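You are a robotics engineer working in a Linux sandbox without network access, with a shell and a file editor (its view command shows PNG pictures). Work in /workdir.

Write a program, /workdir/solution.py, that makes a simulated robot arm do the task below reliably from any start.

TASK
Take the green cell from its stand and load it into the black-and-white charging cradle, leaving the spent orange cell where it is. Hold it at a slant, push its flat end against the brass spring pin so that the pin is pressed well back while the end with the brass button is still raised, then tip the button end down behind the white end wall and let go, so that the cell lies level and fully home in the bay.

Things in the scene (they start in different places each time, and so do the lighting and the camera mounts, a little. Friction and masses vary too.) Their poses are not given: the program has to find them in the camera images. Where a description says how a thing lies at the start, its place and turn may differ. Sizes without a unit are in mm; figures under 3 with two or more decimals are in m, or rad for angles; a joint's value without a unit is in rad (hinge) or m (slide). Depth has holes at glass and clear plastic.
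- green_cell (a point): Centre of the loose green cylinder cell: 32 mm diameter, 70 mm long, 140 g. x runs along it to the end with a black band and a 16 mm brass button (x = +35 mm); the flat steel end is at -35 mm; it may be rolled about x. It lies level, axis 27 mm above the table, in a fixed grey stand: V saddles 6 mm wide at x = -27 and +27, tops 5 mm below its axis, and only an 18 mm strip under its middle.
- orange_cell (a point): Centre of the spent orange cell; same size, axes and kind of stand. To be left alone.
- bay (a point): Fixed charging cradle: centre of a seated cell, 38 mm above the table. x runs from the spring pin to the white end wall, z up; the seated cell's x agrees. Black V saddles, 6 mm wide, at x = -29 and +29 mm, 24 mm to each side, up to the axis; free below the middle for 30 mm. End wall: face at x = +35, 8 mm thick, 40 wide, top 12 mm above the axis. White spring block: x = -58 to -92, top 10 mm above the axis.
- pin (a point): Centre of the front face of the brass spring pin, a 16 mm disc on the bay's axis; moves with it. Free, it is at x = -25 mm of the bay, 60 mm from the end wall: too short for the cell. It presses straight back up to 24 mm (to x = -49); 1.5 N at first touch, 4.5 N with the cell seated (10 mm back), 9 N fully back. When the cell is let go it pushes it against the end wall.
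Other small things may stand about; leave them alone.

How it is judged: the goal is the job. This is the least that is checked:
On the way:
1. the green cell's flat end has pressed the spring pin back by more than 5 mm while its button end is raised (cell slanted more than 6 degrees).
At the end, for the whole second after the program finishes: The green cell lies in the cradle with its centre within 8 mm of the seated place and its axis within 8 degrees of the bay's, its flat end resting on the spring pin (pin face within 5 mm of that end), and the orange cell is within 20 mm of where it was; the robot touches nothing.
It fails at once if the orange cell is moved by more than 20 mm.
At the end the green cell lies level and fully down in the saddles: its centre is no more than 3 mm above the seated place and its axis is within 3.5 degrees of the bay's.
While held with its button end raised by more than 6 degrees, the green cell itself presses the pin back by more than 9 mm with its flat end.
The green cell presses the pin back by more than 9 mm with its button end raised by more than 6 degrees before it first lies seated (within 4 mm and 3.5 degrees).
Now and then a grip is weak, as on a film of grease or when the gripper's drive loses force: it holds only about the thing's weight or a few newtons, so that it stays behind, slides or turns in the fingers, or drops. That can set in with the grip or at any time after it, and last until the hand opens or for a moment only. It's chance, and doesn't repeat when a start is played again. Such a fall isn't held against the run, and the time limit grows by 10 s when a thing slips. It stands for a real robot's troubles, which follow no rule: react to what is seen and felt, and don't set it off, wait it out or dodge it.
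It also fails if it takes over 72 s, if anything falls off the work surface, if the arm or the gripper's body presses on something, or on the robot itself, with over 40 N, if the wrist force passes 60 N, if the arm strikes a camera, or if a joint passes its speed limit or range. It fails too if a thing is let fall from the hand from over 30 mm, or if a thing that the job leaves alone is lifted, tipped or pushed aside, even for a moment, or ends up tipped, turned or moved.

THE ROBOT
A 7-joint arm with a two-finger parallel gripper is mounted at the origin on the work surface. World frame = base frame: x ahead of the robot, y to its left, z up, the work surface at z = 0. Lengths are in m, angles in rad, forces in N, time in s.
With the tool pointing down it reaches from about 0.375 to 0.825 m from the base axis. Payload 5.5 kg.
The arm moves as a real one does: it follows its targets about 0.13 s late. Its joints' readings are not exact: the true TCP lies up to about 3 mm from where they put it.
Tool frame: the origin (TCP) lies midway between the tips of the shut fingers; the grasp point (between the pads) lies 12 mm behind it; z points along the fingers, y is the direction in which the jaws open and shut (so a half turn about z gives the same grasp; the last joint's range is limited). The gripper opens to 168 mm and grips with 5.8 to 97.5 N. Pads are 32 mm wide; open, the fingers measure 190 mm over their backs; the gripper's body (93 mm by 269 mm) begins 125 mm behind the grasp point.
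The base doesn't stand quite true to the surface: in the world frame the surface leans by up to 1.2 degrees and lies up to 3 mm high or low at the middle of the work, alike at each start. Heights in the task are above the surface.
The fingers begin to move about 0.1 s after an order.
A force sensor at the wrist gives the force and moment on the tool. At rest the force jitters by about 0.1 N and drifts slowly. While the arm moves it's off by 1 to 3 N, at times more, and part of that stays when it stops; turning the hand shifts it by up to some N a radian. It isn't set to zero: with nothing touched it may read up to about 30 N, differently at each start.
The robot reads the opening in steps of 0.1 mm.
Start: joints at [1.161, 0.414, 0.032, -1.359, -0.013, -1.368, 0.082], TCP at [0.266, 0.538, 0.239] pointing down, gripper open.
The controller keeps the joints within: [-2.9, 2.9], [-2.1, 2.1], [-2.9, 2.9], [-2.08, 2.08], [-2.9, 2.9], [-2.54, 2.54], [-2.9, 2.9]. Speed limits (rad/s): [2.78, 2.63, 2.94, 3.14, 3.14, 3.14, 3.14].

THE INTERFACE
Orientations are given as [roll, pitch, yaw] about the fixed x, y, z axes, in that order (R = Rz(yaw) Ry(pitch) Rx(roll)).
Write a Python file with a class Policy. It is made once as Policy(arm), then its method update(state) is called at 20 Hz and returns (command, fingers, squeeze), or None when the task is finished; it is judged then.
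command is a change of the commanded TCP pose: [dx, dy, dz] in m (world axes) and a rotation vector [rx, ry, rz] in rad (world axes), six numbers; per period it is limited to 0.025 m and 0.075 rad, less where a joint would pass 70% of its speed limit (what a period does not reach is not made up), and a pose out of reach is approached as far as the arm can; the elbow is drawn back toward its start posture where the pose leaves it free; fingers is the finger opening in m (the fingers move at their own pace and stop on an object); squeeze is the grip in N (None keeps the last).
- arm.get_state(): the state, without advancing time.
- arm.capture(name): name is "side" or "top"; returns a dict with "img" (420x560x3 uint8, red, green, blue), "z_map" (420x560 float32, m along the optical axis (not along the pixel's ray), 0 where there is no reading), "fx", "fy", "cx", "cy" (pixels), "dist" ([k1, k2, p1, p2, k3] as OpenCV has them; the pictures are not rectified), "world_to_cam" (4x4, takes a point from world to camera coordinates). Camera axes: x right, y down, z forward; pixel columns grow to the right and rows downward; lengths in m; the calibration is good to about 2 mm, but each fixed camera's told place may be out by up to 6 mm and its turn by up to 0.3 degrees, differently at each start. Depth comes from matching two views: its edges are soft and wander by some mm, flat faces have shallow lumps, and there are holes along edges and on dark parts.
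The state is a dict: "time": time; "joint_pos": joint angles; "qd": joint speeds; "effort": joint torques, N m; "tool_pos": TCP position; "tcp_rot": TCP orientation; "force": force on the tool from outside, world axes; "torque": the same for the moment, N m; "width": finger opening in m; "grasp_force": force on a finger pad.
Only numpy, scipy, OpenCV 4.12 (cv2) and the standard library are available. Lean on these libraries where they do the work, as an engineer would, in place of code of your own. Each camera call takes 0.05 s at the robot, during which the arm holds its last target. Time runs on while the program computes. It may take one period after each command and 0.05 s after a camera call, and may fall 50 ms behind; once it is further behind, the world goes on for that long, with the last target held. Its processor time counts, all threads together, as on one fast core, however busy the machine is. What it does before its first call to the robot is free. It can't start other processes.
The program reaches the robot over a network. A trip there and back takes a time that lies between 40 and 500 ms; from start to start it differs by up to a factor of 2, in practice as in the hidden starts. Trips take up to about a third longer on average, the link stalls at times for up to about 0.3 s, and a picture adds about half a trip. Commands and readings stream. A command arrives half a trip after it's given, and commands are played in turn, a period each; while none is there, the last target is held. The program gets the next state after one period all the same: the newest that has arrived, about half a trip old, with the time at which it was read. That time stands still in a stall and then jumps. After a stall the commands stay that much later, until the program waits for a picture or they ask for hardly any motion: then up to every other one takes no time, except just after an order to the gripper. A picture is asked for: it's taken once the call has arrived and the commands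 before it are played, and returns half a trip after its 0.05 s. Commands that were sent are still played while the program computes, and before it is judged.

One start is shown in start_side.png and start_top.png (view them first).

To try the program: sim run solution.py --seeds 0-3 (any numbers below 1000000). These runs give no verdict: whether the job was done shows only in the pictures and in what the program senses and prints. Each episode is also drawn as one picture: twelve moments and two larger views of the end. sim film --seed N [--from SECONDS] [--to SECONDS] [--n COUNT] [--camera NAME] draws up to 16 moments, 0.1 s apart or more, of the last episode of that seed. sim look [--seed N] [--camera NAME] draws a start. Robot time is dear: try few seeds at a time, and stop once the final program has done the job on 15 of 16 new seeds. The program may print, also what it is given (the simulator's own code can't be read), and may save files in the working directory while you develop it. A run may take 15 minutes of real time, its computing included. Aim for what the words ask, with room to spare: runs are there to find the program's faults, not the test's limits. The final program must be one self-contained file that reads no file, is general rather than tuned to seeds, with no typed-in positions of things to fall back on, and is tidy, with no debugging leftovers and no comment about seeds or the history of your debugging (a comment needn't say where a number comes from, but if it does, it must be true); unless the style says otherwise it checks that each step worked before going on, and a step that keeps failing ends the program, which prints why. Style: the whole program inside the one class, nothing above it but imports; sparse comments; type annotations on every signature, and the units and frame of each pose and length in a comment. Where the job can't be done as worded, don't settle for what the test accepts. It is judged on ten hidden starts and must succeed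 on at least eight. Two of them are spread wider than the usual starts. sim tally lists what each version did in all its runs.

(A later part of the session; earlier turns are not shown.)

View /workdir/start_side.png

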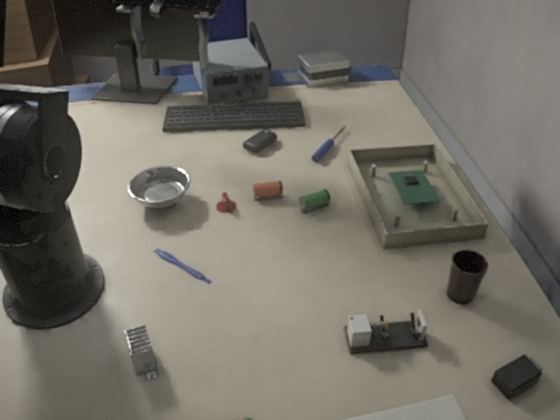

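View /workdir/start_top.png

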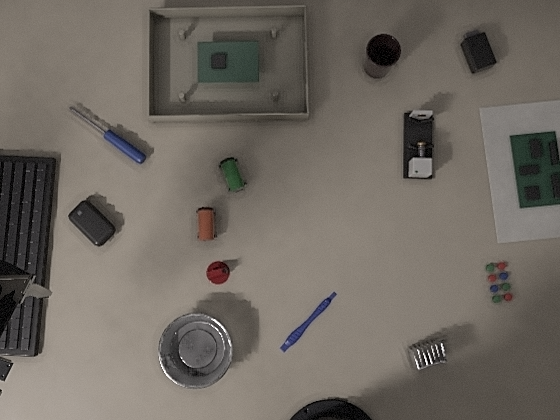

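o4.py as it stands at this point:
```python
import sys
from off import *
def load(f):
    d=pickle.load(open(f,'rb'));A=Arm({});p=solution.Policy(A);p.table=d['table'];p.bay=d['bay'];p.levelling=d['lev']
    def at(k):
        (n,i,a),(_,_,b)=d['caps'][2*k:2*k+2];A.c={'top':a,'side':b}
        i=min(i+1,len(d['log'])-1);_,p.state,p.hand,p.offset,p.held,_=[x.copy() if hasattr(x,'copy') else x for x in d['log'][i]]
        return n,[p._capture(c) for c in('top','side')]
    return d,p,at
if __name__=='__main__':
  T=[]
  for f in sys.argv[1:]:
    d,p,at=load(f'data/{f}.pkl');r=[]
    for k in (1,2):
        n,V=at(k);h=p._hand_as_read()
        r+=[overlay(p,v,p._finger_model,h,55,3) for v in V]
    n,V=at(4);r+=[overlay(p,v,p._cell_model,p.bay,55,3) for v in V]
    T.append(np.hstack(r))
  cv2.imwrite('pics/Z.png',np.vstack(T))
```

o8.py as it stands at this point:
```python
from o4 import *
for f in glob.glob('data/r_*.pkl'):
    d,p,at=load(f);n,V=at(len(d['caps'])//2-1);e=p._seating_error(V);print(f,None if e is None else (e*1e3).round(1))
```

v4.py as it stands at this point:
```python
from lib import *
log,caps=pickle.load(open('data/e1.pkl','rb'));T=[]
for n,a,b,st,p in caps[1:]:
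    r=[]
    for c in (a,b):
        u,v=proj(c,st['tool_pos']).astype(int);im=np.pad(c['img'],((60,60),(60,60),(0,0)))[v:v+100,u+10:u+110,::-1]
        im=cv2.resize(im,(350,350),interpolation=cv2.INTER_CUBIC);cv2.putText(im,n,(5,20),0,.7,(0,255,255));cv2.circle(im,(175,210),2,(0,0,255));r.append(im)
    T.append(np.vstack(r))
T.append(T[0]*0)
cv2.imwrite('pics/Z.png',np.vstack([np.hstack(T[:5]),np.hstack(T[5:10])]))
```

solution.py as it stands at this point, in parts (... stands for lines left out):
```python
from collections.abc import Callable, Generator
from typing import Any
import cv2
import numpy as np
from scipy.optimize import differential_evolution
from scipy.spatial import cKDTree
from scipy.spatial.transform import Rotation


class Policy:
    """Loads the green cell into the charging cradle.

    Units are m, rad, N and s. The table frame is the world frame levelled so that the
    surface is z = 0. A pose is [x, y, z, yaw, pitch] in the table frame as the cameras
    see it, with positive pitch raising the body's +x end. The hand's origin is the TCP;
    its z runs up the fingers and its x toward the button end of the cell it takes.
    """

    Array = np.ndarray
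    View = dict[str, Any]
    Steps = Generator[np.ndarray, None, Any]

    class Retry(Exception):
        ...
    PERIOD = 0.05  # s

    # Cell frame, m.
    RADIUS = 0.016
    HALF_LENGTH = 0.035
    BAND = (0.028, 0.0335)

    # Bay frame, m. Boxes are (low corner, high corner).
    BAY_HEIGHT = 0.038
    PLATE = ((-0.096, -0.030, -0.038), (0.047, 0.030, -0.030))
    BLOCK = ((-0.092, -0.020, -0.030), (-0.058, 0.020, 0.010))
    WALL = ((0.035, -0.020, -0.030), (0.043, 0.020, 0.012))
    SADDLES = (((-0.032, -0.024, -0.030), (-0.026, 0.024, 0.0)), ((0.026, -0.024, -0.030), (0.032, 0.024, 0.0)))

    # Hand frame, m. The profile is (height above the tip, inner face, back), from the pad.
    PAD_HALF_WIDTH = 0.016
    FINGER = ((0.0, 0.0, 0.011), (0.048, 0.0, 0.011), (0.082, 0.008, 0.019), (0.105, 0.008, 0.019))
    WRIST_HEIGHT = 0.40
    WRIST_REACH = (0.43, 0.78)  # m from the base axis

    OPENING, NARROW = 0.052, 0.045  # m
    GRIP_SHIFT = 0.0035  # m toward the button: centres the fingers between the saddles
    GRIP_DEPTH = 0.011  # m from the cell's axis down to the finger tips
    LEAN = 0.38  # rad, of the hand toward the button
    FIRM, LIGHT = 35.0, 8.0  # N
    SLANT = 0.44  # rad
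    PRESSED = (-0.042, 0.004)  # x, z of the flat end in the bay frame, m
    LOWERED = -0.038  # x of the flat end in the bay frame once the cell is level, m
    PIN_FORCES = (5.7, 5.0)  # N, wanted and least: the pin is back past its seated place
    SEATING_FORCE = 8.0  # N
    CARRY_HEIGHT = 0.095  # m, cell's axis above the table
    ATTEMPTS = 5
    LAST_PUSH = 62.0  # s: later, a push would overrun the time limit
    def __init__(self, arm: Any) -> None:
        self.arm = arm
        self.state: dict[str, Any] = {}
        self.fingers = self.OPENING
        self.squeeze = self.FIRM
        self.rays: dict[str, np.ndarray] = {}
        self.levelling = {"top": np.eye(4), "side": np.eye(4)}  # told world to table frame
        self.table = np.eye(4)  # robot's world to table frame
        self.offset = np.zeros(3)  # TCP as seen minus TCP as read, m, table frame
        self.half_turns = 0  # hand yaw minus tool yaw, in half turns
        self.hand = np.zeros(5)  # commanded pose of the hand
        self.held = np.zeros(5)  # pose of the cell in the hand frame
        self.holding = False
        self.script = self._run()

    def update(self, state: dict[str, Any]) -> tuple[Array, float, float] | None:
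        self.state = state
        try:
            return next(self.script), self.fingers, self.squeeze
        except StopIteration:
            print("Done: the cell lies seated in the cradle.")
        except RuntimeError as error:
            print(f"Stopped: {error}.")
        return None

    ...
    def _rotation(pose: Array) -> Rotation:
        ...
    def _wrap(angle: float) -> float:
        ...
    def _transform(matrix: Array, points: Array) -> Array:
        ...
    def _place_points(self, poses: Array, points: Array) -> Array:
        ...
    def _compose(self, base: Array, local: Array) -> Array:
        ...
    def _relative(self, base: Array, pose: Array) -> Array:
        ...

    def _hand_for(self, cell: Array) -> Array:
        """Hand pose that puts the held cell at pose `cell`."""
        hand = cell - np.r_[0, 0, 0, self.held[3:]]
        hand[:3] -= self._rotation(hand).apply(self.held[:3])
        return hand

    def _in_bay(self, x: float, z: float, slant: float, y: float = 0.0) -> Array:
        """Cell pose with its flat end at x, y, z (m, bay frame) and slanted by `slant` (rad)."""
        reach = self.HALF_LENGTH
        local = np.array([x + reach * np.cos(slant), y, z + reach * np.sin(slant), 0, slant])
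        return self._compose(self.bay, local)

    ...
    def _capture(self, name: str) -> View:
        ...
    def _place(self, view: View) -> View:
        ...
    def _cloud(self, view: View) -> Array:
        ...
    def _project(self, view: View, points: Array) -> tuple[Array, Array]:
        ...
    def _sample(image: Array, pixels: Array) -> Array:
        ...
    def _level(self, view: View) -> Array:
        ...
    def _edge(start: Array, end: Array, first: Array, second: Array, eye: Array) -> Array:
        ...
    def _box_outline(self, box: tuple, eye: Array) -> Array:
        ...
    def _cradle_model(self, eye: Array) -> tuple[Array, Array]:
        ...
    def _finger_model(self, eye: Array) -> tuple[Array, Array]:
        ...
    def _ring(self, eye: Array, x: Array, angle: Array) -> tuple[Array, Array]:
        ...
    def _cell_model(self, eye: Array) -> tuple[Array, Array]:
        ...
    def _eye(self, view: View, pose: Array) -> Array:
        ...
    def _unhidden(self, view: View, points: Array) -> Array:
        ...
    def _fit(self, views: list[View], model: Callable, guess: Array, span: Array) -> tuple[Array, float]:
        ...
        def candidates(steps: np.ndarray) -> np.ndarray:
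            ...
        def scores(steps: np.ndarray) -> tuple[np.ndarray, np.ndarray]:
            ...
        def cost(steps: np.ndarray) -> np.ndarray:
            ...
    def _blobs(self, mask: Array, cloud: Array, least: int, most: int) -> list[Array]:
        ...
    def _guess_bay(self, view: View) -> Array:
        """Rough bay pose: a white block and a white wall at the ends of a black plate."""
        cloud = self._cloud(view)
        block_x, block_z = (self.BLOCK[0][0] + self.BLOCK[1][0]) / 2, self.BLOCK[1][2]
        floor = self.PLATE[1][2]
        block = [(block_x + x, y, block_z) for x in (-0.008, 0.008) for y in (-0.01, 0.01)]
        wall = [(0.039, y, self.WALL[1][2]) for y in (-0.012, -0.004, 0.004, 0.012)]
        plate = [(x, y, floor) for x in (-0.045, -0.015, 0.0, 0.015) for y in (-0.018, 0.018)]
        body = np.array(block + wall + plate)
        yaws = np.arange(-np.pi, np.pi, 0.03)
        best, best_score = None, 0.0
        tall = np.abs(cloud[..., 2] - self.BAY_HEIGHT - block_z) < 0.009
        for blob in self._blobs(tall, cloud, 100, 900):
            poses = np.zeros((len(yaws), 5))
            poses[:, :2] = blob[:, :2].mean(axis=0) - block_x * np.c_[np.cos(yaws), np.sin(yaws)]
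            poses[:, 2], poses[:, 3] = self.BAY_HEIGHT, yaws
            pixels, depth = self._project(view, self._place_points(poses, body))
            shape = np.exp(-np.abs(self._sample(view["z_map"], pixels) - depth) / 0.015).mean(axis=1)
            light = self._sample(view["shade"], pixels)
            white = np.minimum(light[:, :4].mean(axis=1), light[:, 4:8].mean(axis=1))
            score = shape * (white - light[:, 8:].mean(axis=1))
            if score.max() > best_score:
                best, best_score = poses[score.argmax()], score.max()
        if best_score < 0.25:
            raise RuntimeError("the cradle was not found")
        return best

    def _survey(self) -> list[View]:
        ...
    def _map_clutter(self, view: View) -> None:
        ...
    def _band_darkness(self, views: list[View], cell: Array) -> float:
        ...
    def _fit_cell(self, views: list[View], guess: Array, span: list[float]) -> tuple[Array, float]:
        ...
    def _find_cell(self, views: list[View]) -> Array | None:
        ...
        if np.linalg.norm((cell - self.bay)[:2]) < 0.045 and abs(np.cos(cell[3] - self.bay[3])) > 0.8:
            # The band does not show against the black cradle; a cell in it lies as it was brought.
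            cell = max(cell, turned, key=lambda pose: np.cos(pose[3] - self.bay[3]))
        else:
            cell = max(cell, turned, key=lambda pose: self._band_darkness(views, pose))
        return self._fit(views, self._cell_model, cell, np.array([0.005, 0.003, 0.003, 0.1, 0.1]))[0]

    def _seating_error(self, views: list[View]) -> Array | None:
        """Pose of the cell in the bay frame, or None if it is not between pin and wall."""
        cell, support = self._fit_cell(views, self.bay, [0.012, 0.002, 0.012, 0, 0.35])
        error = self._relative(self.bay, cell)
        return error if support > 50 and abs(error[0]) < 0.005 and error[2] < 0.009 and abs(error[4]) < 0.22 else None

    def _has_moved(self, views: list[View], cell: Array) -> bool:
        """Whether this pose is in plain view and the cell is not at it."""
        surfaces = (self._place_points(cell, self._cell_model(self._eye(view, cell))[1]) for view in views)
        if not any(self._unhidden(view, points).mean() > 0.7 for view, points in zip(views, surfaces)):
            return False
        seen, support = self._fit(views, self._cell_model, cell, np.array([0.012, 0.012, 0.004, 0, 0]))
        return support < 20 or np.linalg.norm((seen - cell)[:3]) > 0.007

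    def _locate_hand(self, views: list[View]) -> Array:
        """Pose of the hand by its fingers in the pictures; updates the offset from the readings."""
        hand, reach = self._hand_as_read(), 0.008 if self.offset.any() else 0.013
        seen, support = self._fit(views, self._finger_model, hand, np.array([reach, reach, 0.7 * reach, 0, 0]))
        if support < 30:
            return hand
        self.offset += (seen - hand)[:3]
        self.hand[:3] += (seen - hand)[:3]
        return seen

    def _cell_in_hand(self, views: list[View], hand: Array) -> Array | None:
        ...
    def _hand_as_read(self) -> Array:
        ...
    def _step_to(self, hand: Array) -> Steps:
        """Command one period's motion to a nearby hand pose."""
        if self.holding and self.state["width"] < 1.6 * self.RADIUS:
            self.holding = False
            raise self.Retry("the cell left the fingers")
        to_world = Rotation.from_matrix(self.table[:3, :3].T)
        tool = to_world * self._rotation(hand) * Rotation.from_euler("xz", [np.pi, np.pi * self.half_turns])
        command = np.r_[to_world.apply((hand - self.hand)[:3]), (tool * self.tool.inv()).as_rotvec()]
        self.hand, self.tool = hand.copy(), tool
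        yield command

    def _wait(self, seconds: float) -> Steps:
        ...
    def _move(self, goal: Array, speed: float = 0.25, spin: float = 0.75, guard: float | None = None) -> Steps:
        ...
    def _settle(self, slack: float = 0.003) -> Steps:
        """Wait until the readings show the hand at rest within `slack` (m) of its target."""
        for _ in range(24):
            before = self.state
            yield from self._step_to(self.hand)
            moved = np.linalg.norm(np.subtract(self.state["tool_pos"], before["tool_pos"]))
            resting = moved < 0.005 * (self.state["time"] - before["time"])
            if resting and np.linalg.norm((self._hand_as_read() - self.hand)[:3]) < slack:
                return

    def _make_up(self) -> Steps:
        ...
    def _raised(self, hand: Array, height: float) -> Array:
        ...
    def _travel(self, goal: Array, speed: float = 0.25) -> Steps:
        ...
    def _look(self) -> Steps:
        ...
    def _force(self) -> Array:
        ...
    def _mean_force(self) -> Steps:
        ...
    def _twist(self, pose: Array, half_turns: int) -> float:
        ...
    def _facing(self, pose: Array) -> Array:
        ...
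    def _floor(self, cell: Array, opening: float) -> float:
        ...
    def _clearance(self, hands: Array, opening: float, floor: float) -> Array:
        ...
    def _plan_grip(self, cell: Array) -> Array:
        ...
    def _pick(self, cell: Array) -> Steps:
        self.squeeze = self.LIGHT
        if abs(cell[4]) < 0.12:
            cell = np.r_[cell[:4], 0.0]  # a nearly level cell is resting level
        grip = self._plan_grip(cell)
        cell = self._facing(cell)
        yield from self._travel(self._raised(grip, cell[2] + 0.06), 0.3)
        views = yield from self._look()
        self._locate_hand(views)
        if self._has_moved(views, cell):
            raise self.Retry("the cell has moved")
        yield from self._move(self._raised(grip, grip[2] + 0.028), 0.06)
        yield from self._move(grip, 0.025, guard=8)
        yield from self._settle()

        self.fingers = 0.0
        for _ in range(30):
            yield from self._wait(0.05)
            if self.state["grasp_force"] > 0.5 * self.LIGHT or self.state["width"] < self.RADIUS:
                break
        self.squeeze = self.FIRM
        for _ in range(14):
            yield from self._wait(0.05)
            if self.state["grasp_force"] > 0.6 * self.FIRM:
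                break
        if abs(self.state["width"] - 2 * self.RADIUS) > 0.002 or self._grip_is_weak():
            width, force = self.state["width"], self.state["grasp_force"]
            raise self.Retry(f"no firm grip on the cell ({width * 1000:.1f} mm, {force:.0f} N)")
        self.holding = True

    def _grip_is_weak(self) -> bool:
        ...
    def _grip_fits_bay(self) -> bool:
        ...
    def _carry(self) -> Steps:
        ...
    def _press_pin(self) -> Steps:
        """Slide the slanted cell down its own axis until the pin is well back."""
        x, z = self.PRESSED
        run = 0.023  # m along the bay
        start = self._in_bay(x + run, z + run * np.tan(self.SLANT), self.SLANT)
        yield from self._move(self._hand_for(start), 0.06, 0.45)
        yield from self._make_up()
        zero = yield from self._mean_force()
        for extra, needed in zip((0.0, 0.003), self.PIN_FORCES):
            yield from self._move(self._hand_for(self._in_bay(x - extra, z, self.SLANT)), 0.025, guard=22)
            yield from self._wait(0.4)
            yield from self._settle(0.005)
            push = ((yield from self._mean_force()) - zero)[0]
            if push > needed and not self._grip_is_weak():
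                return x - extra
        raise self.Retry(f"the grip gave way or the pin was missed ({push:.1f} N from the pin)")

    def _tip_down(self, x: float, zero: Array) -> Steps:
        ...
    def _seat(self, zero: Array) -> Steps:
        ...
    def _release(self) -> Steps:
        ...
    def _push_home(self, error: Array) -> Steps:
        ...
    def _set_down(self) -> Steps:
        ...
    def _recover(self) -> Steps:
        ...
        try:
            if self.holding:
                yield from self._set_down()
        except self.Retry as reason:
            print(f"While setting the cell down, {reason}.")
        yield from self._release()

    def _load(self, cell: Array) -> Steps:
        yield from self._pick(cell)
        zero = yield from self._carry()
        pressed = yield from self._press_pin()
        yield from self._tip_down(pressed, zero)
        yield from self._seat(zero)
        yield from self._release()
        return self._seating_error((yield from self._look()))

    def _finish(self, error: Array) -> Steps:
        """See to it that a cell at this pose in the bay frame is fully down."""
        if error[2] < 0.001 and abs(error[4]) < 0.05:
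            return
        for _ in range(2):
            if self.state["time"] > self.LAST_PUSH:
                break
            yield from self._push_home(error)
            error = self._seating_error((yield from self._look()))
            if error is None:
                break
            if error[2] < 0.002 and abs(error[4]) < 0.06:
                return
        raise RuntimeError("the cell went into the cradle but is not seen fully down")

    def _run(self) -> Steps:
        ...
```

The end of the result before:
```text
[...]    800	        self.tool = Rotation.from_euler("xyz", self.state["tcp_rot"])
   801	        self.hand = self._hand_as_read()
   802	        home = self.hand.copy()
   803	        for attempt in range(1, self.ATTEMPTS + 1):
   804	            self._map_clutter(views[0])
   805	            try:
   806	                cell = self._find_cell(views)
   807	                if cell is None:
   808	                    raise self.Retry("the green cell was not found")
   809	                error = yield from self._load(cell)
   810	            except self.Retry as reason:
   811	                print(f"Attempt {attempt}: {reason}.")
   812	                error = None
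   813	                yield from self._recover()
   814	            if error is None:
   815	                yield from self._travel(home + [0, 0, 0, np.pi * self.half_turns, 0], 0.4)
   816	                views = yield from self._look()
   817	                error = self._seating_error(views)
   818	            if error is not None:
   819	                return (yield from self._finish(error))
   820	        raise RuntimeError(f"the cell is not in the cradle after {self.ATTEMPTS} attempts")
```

```bash
cd /workdir; python3 - <<'E'
s=open('solution.py').read()
def rep(a,b):
    global s
    assert a in s,a
    s=s.replace(a,b)
def sub(start,end,new):
    global s
    a=s.index(start);b=s.index(end,a) if end else len(s)
    s=s[:a]+new+s[b:]
rep('''    Units are m, rad, N and s. The table frame is the world frame levelled so that the
    surface is z = 0. A pose is [x, y, z, yaw, pitch] in the table frame as the cameras
    see it, with positive pitch raising the body's +x end. The hand's origin is the TCP;
    its z runs up the fingers and its x toward the button end of the cell it takes.
''','''    Units are m, rad, N and s throughout. The table frame is the world frame levelled so that
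    the surface is z = 0; points, heights and poses are in it, as the cameras see it, unless
    another frame is named. A pose is [x, y, z, yaw, pitch], with positive pitch raising the
    body's +x end. The hand's origin is the TCP; its z runs up the fingers and its x toward
    the button end of the cell it takes. Steps are generators that yield one command a period.
''')
rep("    BAY_HEIGHT = 0.038\n","    BAY_HEIGHT = 0.038  # of the frame's origin above the table\n")
rep("# Hand frame, m. The profile is (height above the tip, inner face, back), from the pad.","# Hand frame, m. A finger's profile is (height above the tip, inner face, back), the last two out from its pad.")
rep("WRIST_HEIGHT = 0.40\n    WRIST_REACH = (0.43, 0.78)  # m from the base axis\n\n","WRIST_HEIGHT = 0.40\n\n    WRIST_REACH = (0.43, 0.78)  # m from the base axis\n")
rep('''        self.holding = False
        self.script''','''        self.holding = False
        self.tool = Rotation.identity()  # commanded tool orientation, world frame
        self.bay = np.zeros(5)  # pose of the bay
        self.side_eye = np.zeros(3)  # place of the side camera, m, table frame
        self.clutter = self.tops = np.empty((0, 3))  # points above the table, m, table frame
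        self.script''')
rep('''        except StopIteration:
            print("Done: the cell lies seated in the cradle.")
''','''        except StopIteration as end:
            x, _, z, _, pitch = end.value
            print(f"Done: seen {x * 1000:+.1f} mm along, {z * 1000:+.1f} mm up, {np.degrees(pitch):+.1f} deg from seated.")
''')
rep('''print(f"Done: seen {x * 1000:+.1f} mm along, {z * 1000:+.1f} mm up, {np.degrees(pitch):+.1f} deg from seated.")''','''print(f"Seated: {x * 1000:+.1f} mm along, {z * 1000:+.1f} mm up, {np.degrees(pitch):+.1f} deg.")''')
rep("slant: float, y: float = 0.0)","slant: float)")
rep("flat end at x, y, z (m, bay frame)","flat end at x, z (m, bay frame)")
rep("np.cos(slant), y, z +","np.cos(slant), 0, z +")
rep('''        for _ in range(24):
            before''','''        for _ in range(40):
            before''')
rep("for _ in range(14):","for _ in range(24):")
rep('''            if push > needed and not self._grip_is_weak():
''','''            if push > needed and not self._grip_is_weak():
                print(f"The pin pushes back on the slanted cell with {push:.1f} N.")
''')
sub("    def _seating_error","    def _locate_hand",'''    def _greenness(self, views: list[View], cell: Array) -> float | None:
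        """How green the sleeve at this pose looks, about 0 to 1; None if no camera has it in plain view."""
        levels = []
        for view in views:
            points = self._place_points(cell, self._cell_model(self._eye(view, cell))[1])
            if self._unhidden(view, points).mean() > 0.7:
                levels.append(np.median(self._sample(view["green"], self._project(view, points)[0])))
        return max(levels, default=None)

    def _seating_error(self, views: list[View]) -> Array | None:
        """Pose of the cell in the bay frame, or None if it is not seen between pin and wall."""
        cell, support = self._fit_cell(views, self.bay, [0.012, 0.002, 0.012, 0, 0.35])
        if support < 50 or (self._greenness(views, cell) or 0) < 0.5:
            return None
        error = self._relative(self.bay, cell)
        return error if abs(error[0]) < 0.005 and error[2] < 0.009 and abs(error[4]) < 0.22 else None

    def _has_moved(self, views: list[View], cell: Array) -> bool:
        """Whether this pose is in plain view and the cell is not at it."""
        if self._greenness(views, cell) is None:
            return False
        seen, support = self._fit(views, self._cell_model, cell, np.array([0.012, 0.012, 0.004, 0, 0]))
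        return support < 20 or np.linalg.norm((seen - cell)[:3]) > 0.007

''')
rep('''is fully down."""
        if error[2] < 0.001 and abs(error[4]) < 0.05:
            return
''','''is fully down; returns its last such pose."""
        if error[2] < 0.001 and abs(error[4]) < 0.05:
            return error
''')
rep('''abs(error[4]) < 0.06:
                return
''','''abs(error[4]) < 0.06:
                return error
''')
rep('''                break
            yield from self._push_home''','''                break
            print("The cell looks high or tilted; pressing it down.")
            yield from self._push_home''')
rep('''    def _load(self, cell: Array) -> Steps:
''','''    def _load(self, cell: Array) -> Steps:
        """One attempt at the job; returns the cell's pose in the bay frame, or None if it is not there."""
''')
open('solution.py','w').write(s)
E
awk 'length>120{print FILENAME": "FNR}' solution.py
cat > o12.py <<'E'
from o4 import *
import re
src=open('solution.py').read().replace("        if best_score < 0.25:","        print('bayscore %.2f'%best_score,end=' ')\n        if best_score < 0.25:");ns={};exec(src,ns)
for f in sorted(glob.glob('data/r_*.pkl')):
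    d,p,at=load(f);c=d['caps'];ns['Policy'](Arm({'top':c[0][2],'side':c[1][2]}))._survey()
    for k in (0,len(c)//2-1):
        n,V=at(k);cell,s=p._fit_cell(V,p.bay,[.012,.002,.012,0,.35]);print('| sup %.0f green %.2f'%(s,p._greenness(V,cell)),p._seating_error(V) is not None,end=' ')
    print()
E
python3 o12.py; sim run solution.py --seeds 100-107 | grep -v drawn
```

```text
bayscore 0.71 | sup 14 green -0.18 False | sup 144 green 0.93 True 
bayscore 0.78 | sup 7 green -0.09 False | sup 163 green 0.89 True 
bayscore 0.83 | sup 2 green -0.07 False | sup 92 green 0.88 True 
bayscore 1.04 | sup 9 green -0.07 False | sup 177 green 0.92 True 
bayscore 0.82 | sup 0 green -0.07 False | sup 87 green 0.84 True 
bayscore 0.69 | sup 16 green -0.13 False | sup 159 green 0.93 True 
bayscore 0.98 | sup 4 green -0.09 False | sup 107 green 0.92 True 
bayscore 0.94 | sup 0 green -0.13 False | sup 117 green 0.86 True 
bayscore 0.74 | sup 0 green -0.15 False | sup 137 green 0.91 True 
bayscore 0.78 | sup 0 green -0.10 False | sup 96 green 0.84 True 
bayscore 0.69 | sup 16 green -0.01 False | sup 96 green 0.91 True 
bayscore 0.88 | sup 18 green -0.24 False | sup 184 green 0.87 True 
bayscore 0.95 | sup 7 green -0.20 False | sup 173 green 0.93 True 
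bayscore 0.94 | sup 0 green -0.09 False | sup 90 green 0.91 True 
seed 100: ran (24.79 s, 0.37 s of it while the program computed)
  peaks (forces smoothed over 0.04 s; joint_speed as a share of its limit): {'wrist_N': 15.73, 'joint_speed': 0.32}
  printed:
    The pin pushes back on the slanted cell with 6.2 N.
    Seated: -0.4 mm along, -1.0 mm up, -0.3 deg.
seed 101: ran (24.19 s, 0.42 s of it while the program computed)
  peaks (forces smoothed over 0.04 s; joint_speed as a share of its limit): {'wrist_N': 12.52, 'joint_speed': 0.33}
  printed:
    The pin pushes back on the slanted cell with 6.4 N.
    Seated: -0.7 mm along, -1.8 mm up, +2.0 deg.
seed 102: ran (27.32 s, 0.4 s of it while the program computed)
  peaks (forces smoothed over 0.04 s; joint_speed as a share of its limit): {'wrist_N': 17.51, 'joint_speed': 0.27}
  printed:
    The pin pushes back on the slanted cell with 6.0 N.
    Seated: -1.8 mm along, -0.1 mm up, -2.7 deg.
seed 103: ran (26.36 s, 0.38 s of it while the program computed)
  peaks (forces smoothed over 0.04 s; joint_speed as a share of its limit): {'wrist_N': 14.68, 'joint_speed': 0.29}
  printed:
    The pin pushes back on the slanted cell with 6.3 N.
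    Seated: -1.9 mm along, +0.2 mm up, -0.4 deg.
seed 104: ran (26.03 s, 0.38 s of it while the program computed)
  peaks (forces smoothed over 0.04 s; joint_speed as a share of its limit): {'wrist_N': 18.58, 'joint_speed': 0.29}
  printed:
    The pin pushes back on the slanted cell with 5.7 N.
    Seated: -1.7 mm along, -0.6 mm up, -0.9 deg.
seed 105: ran (35.95 s, 0.45 s of it while the program computed)
  peaks (forces smoothed over 0.04 s; joint_speed as a share of its limit): {'wrist_N': 17.51, 'joint_speed': 0.48}
  printed:
    The pin pushes back on the slanted cell with 5.8 N.
    The cell looks high or tilted; pressing it down.
    Seated: -1.6 mm along, -1.0 mm up, +1.2 deg.
seed 106: ran (27.23 s, 0.46 s of it while the program computed)
  peaks (forces smoothed over 0.04 s; joint_speed as a share of its limit): {'wrist_N': 16.39, 'joint_speed': 0.31}
  printed:
    The pin pushes back on the slanted cell with 5.9 N.
    Seated: -2.2 mm along, -0.9 mm up, -0.4 deg.
seed 107: ran (25.8 s, 0.46 s of it while the program computed)
  peaks (forces smoothed over 0.04 s; joint_speed as a share of its limit): {'wrist_N': 15.93, 'joint_speed': 0.33}
  printed:
    The pin pushes back on the slanted cell with 6.2 N.
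    Seated: -0.5 mm along, -1.2 mm up, -1.5 deg.
8 run
```

```bash
cd /workdir; sim run solution.py --seeds 108-115 | grep -v drawn; sim tally; ls pics | grep _1[01][0-9]
```

```text
seed 108: ran (33.52 s, 0.38 s of it while the program computed)
  peaks (forces smoothed over 0.04 s; joint_speed as a share of its limit): {'wrist_N': 16.67, 'joint_speed': 0.52}
  printed:
    The pin pushes back on the slanted cell with 5.9 N.
    The cell looks high or tilted; pressing it down.
    Seated: -1.4 mm along, -0.8 mm up, -1.4 deg.
seed 109: ran (25.42 s, 0.46 s of it while the program computed)
  peaks (forces smoothed over 0.04 s; joint_speed as a share of its limit): {'wrist_N': 16.89, 'joint_speed': 0.33}
  printed:
    The pin pushes back on the slanted cell with 6.0 N.
    Seated: -1.1 mm along, -0.5 mm up, +0.4 deg.
seed 110: ran (25.72 s, 0.47 s of it while the program computed)
  peaks (forces smoothed over 0.04 s; joint_speed as a share of its limit): {'wrist_N': 16.8, 'joint_speed': 0.31}
  printed:
    The pin pushes back on the slanted cell with 5.8 N.
    Seated: -1.7 mm along, -1.3 mm up, +0.6 deg.
seed 111: ran (26.48 s, 0.56 s of it while the program computed)
  peaks (forces smoothed over 0.04 s; joint_speed as a share of its limit): {'wrist_N': 19.04, 'joint_speed': 0.29}
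  printed:
    The pin pushes back on the slanted cell with 6.0 N.
    Seated: -0.6 mm along, -2.1 mm up, +2.0 deg.
seed 112: ran (25.18 s, 0.42 s of it while the program computed)
  peaks (forces smoothed over 0.04 s; joint_speed as a share of its limit): {'wrist_N': 15.13, 'joint_speed': 0.33}
  printed:
    The pin pushes back on the slanted cell with 6.0 N.
    Seated: -0.2 mm along, -1.2 mm up, -1.1 deg.
seed 113: ran (26.38 s, 0.34 s of it while the program computed)
  peaks (forces smoothed over 0.04 s; joint_speed as a share of its limit): {'wrist_N': 18.15, 'joint_speed': 0.32}
  printed:
    The pin pushes back on the slanted cell with 6.6 N.
    Seated: -1.1 mm along, -1.6 mm up, -1.6 deg.
seed 114: ran (26.56 s, 0.38 s of it while the program computed)
  peaks (forces smoothed over 0.04 s; joint_speed as a share of its limit): {'wrist_N': 19.68, 'joint_speed': 0.26}
  printed:
    The pin pushes back on the slanted cell with 5.7 N.
    Seated: -1.8 mm along, -0.3 mm up, -2.2 deg.
seed 115: ran (26.47 s, 0.43 s of it while the program computed)
  peaks (forces smoothed over 0.04 s; joint_speed as a share of its limit): {'wrist_N': 17.04, 'joint_speed': 0.28}
  printed:
    The pin pushes back on the slanted cell with 6.2 N.
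    Seated: -1.7 mm along, -1.5 mm up, -0.4 deg.
8 run
version 1, grab.py: 6 runs, on seeds 0-5; peak wrist force 0 N, highest fall 0 mm, largest shift of a thing to be left alone 0 mm
version 2, exp1.py: 1 runs, on seeds 1; peak wrist force 17 N, highest fall 0 mm, largest shift of a thing to be left alone 0 mm
version 3, dev.py: 2 runs, on seeds 0-1; peak wrist force 20 N, highest fall 0 mm, largest shift of a thing to be left alone 0 mm
version 4, dev.py: 4 runs, on seeds 1-4; peak wrist force 68 N, highest fall 0 mm, largest shift of a thing to be left alone 0 mm
version 5, devA.py: 1 runs, on seeds 2; peak wrist force 42 N, highest fall 1 mm, largest shift of a thing to be left alone 0 mm
version 6, devB.py: 1 runs, on seeds 5; peak wrist force 37 N, highest fall 2 mm, largest shift of a thing to be left alone 0 mm
version 7, devB.py: 1 runs, on seeds 5; peak wrist force 18 N, highest fall 3 mm, largest shift of a thing to be left alone 0 mm
version 8, dev.py: 8 runs, on seeds 10-17; peak wrist force 18 N, highest fall 3 mm, largest shift of a thing to be left alone 0 mm
version 9, solution.py as it stands: 16 runs, on seeds 100-115; peak wrist force 20 N, highest fall 0 mm, largest shift of a thing to be left alone 0 mm
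film_32_100.png
film_32_101.png
film_32_102.png
film_32_103.png
film_32_104.png
film_32_105.png
film_32_106.png
film_32_107.png
film_40_108.png
film_40_109.png
film_40_110.png
film_40_111.png
film_40_112.png
film_40_113.png
film_40_114.png
film_40_115.png
```

```bash
cd /workdir; python3 - <<'E'
import cv2,glob,numpy as np
T=[]
for f in sorted(glob.glob('pics/film_*_1[01][0-9].png')):
    im=cv2.imread(f)[675:,600:];x=im.astype(float);g=(x[...,1]-np.maximum(x[...,0],x[...,2]))/(x.sum(-1)+40)
    g[:230]=0;g[405:]=0;g[:,470:]=0
    v,u=np.unravel_index(cv2.blur(g,(25,11)).argmax(),g.shape);c=np.pad(im,((60,60),(60,60),(0,0)))[v+25:v+100,u:u+110]
    c=cv2.resize(c,None,fx=4,fy=4,interpolation=cv2.INTER_CUBIC);cv2.putText(c,f[-7:-4],(5,22),0,.7,(0,0,255),2);T.append(c)
cv2.imwrite('pics/Z.png',np.vstack([np.hstack(T[i:i+4]) for i in range(0,16,4)]))
E
sim film --seed 113 --from 13 --to 23 --n 12
```

View /workdir/pics/Z.png

```text
picture: /workdir/pics/part_1_113.png
```

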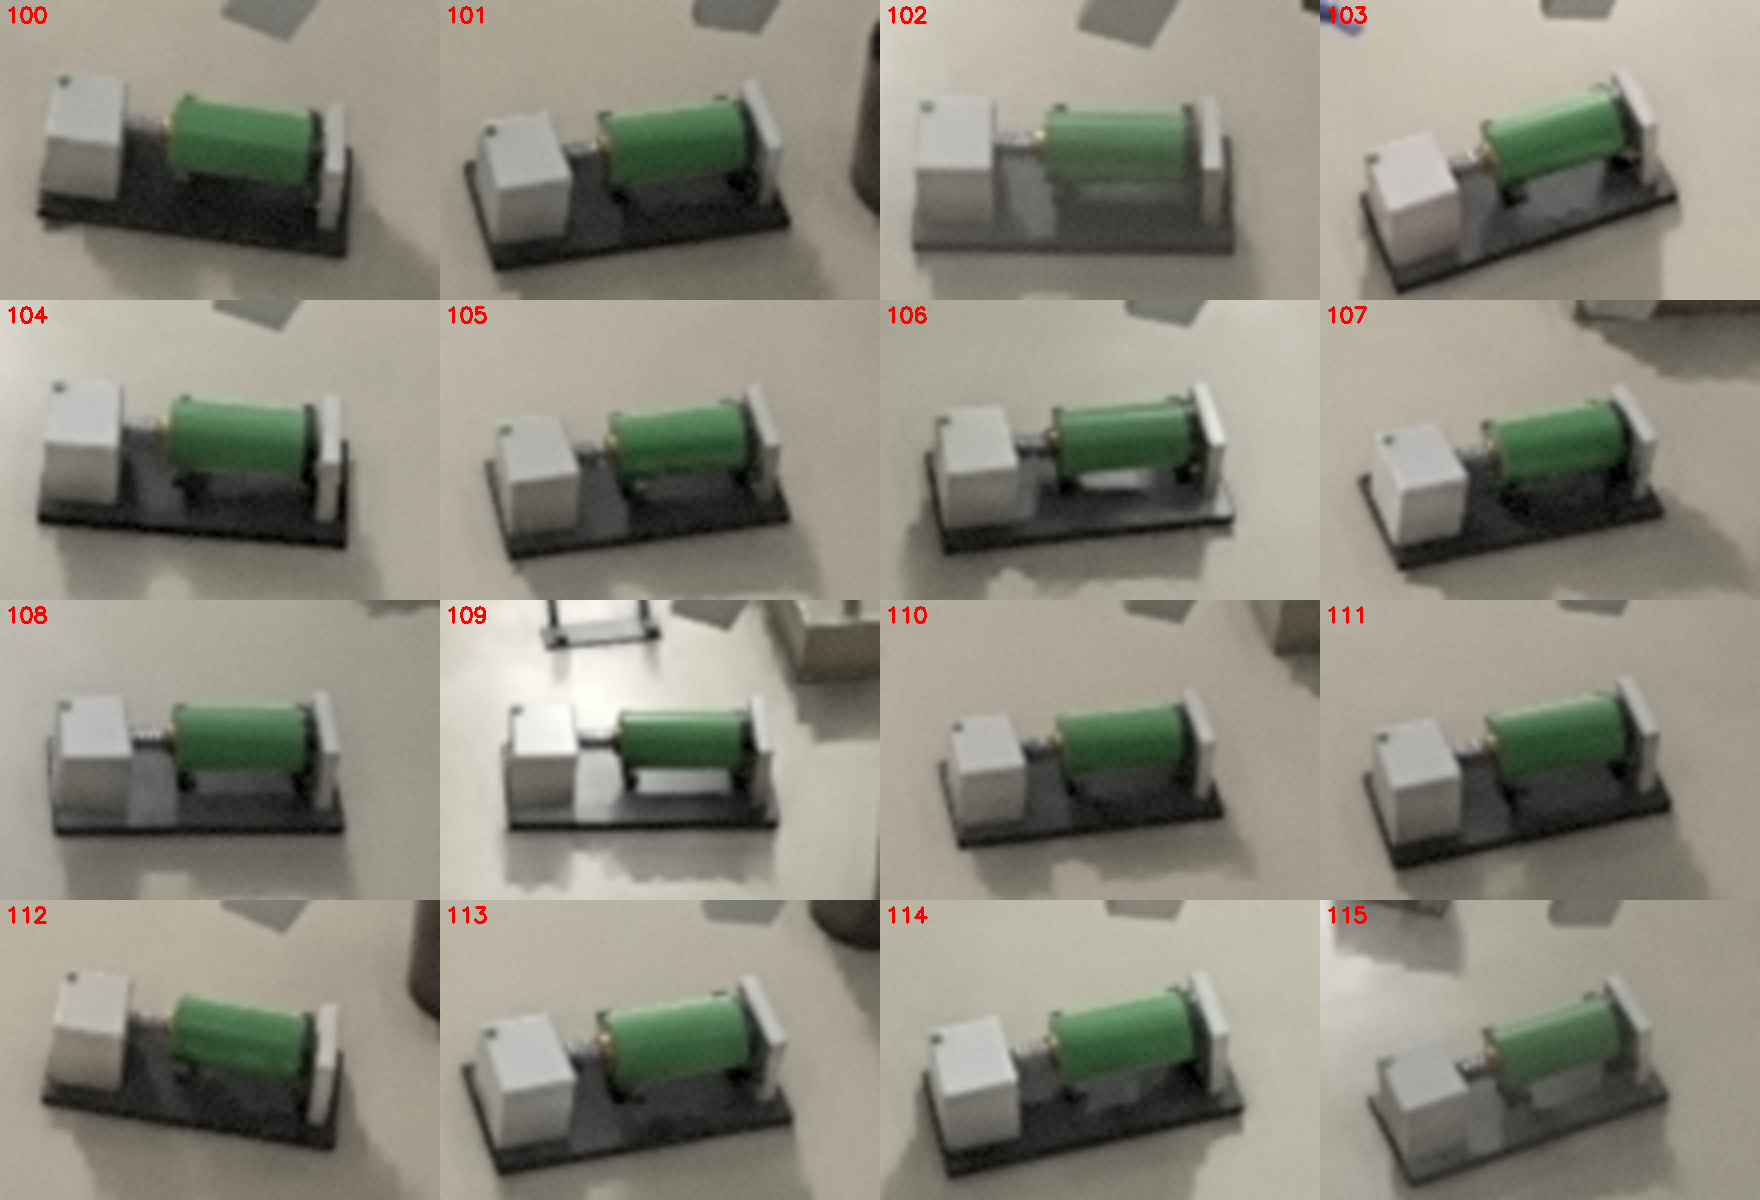

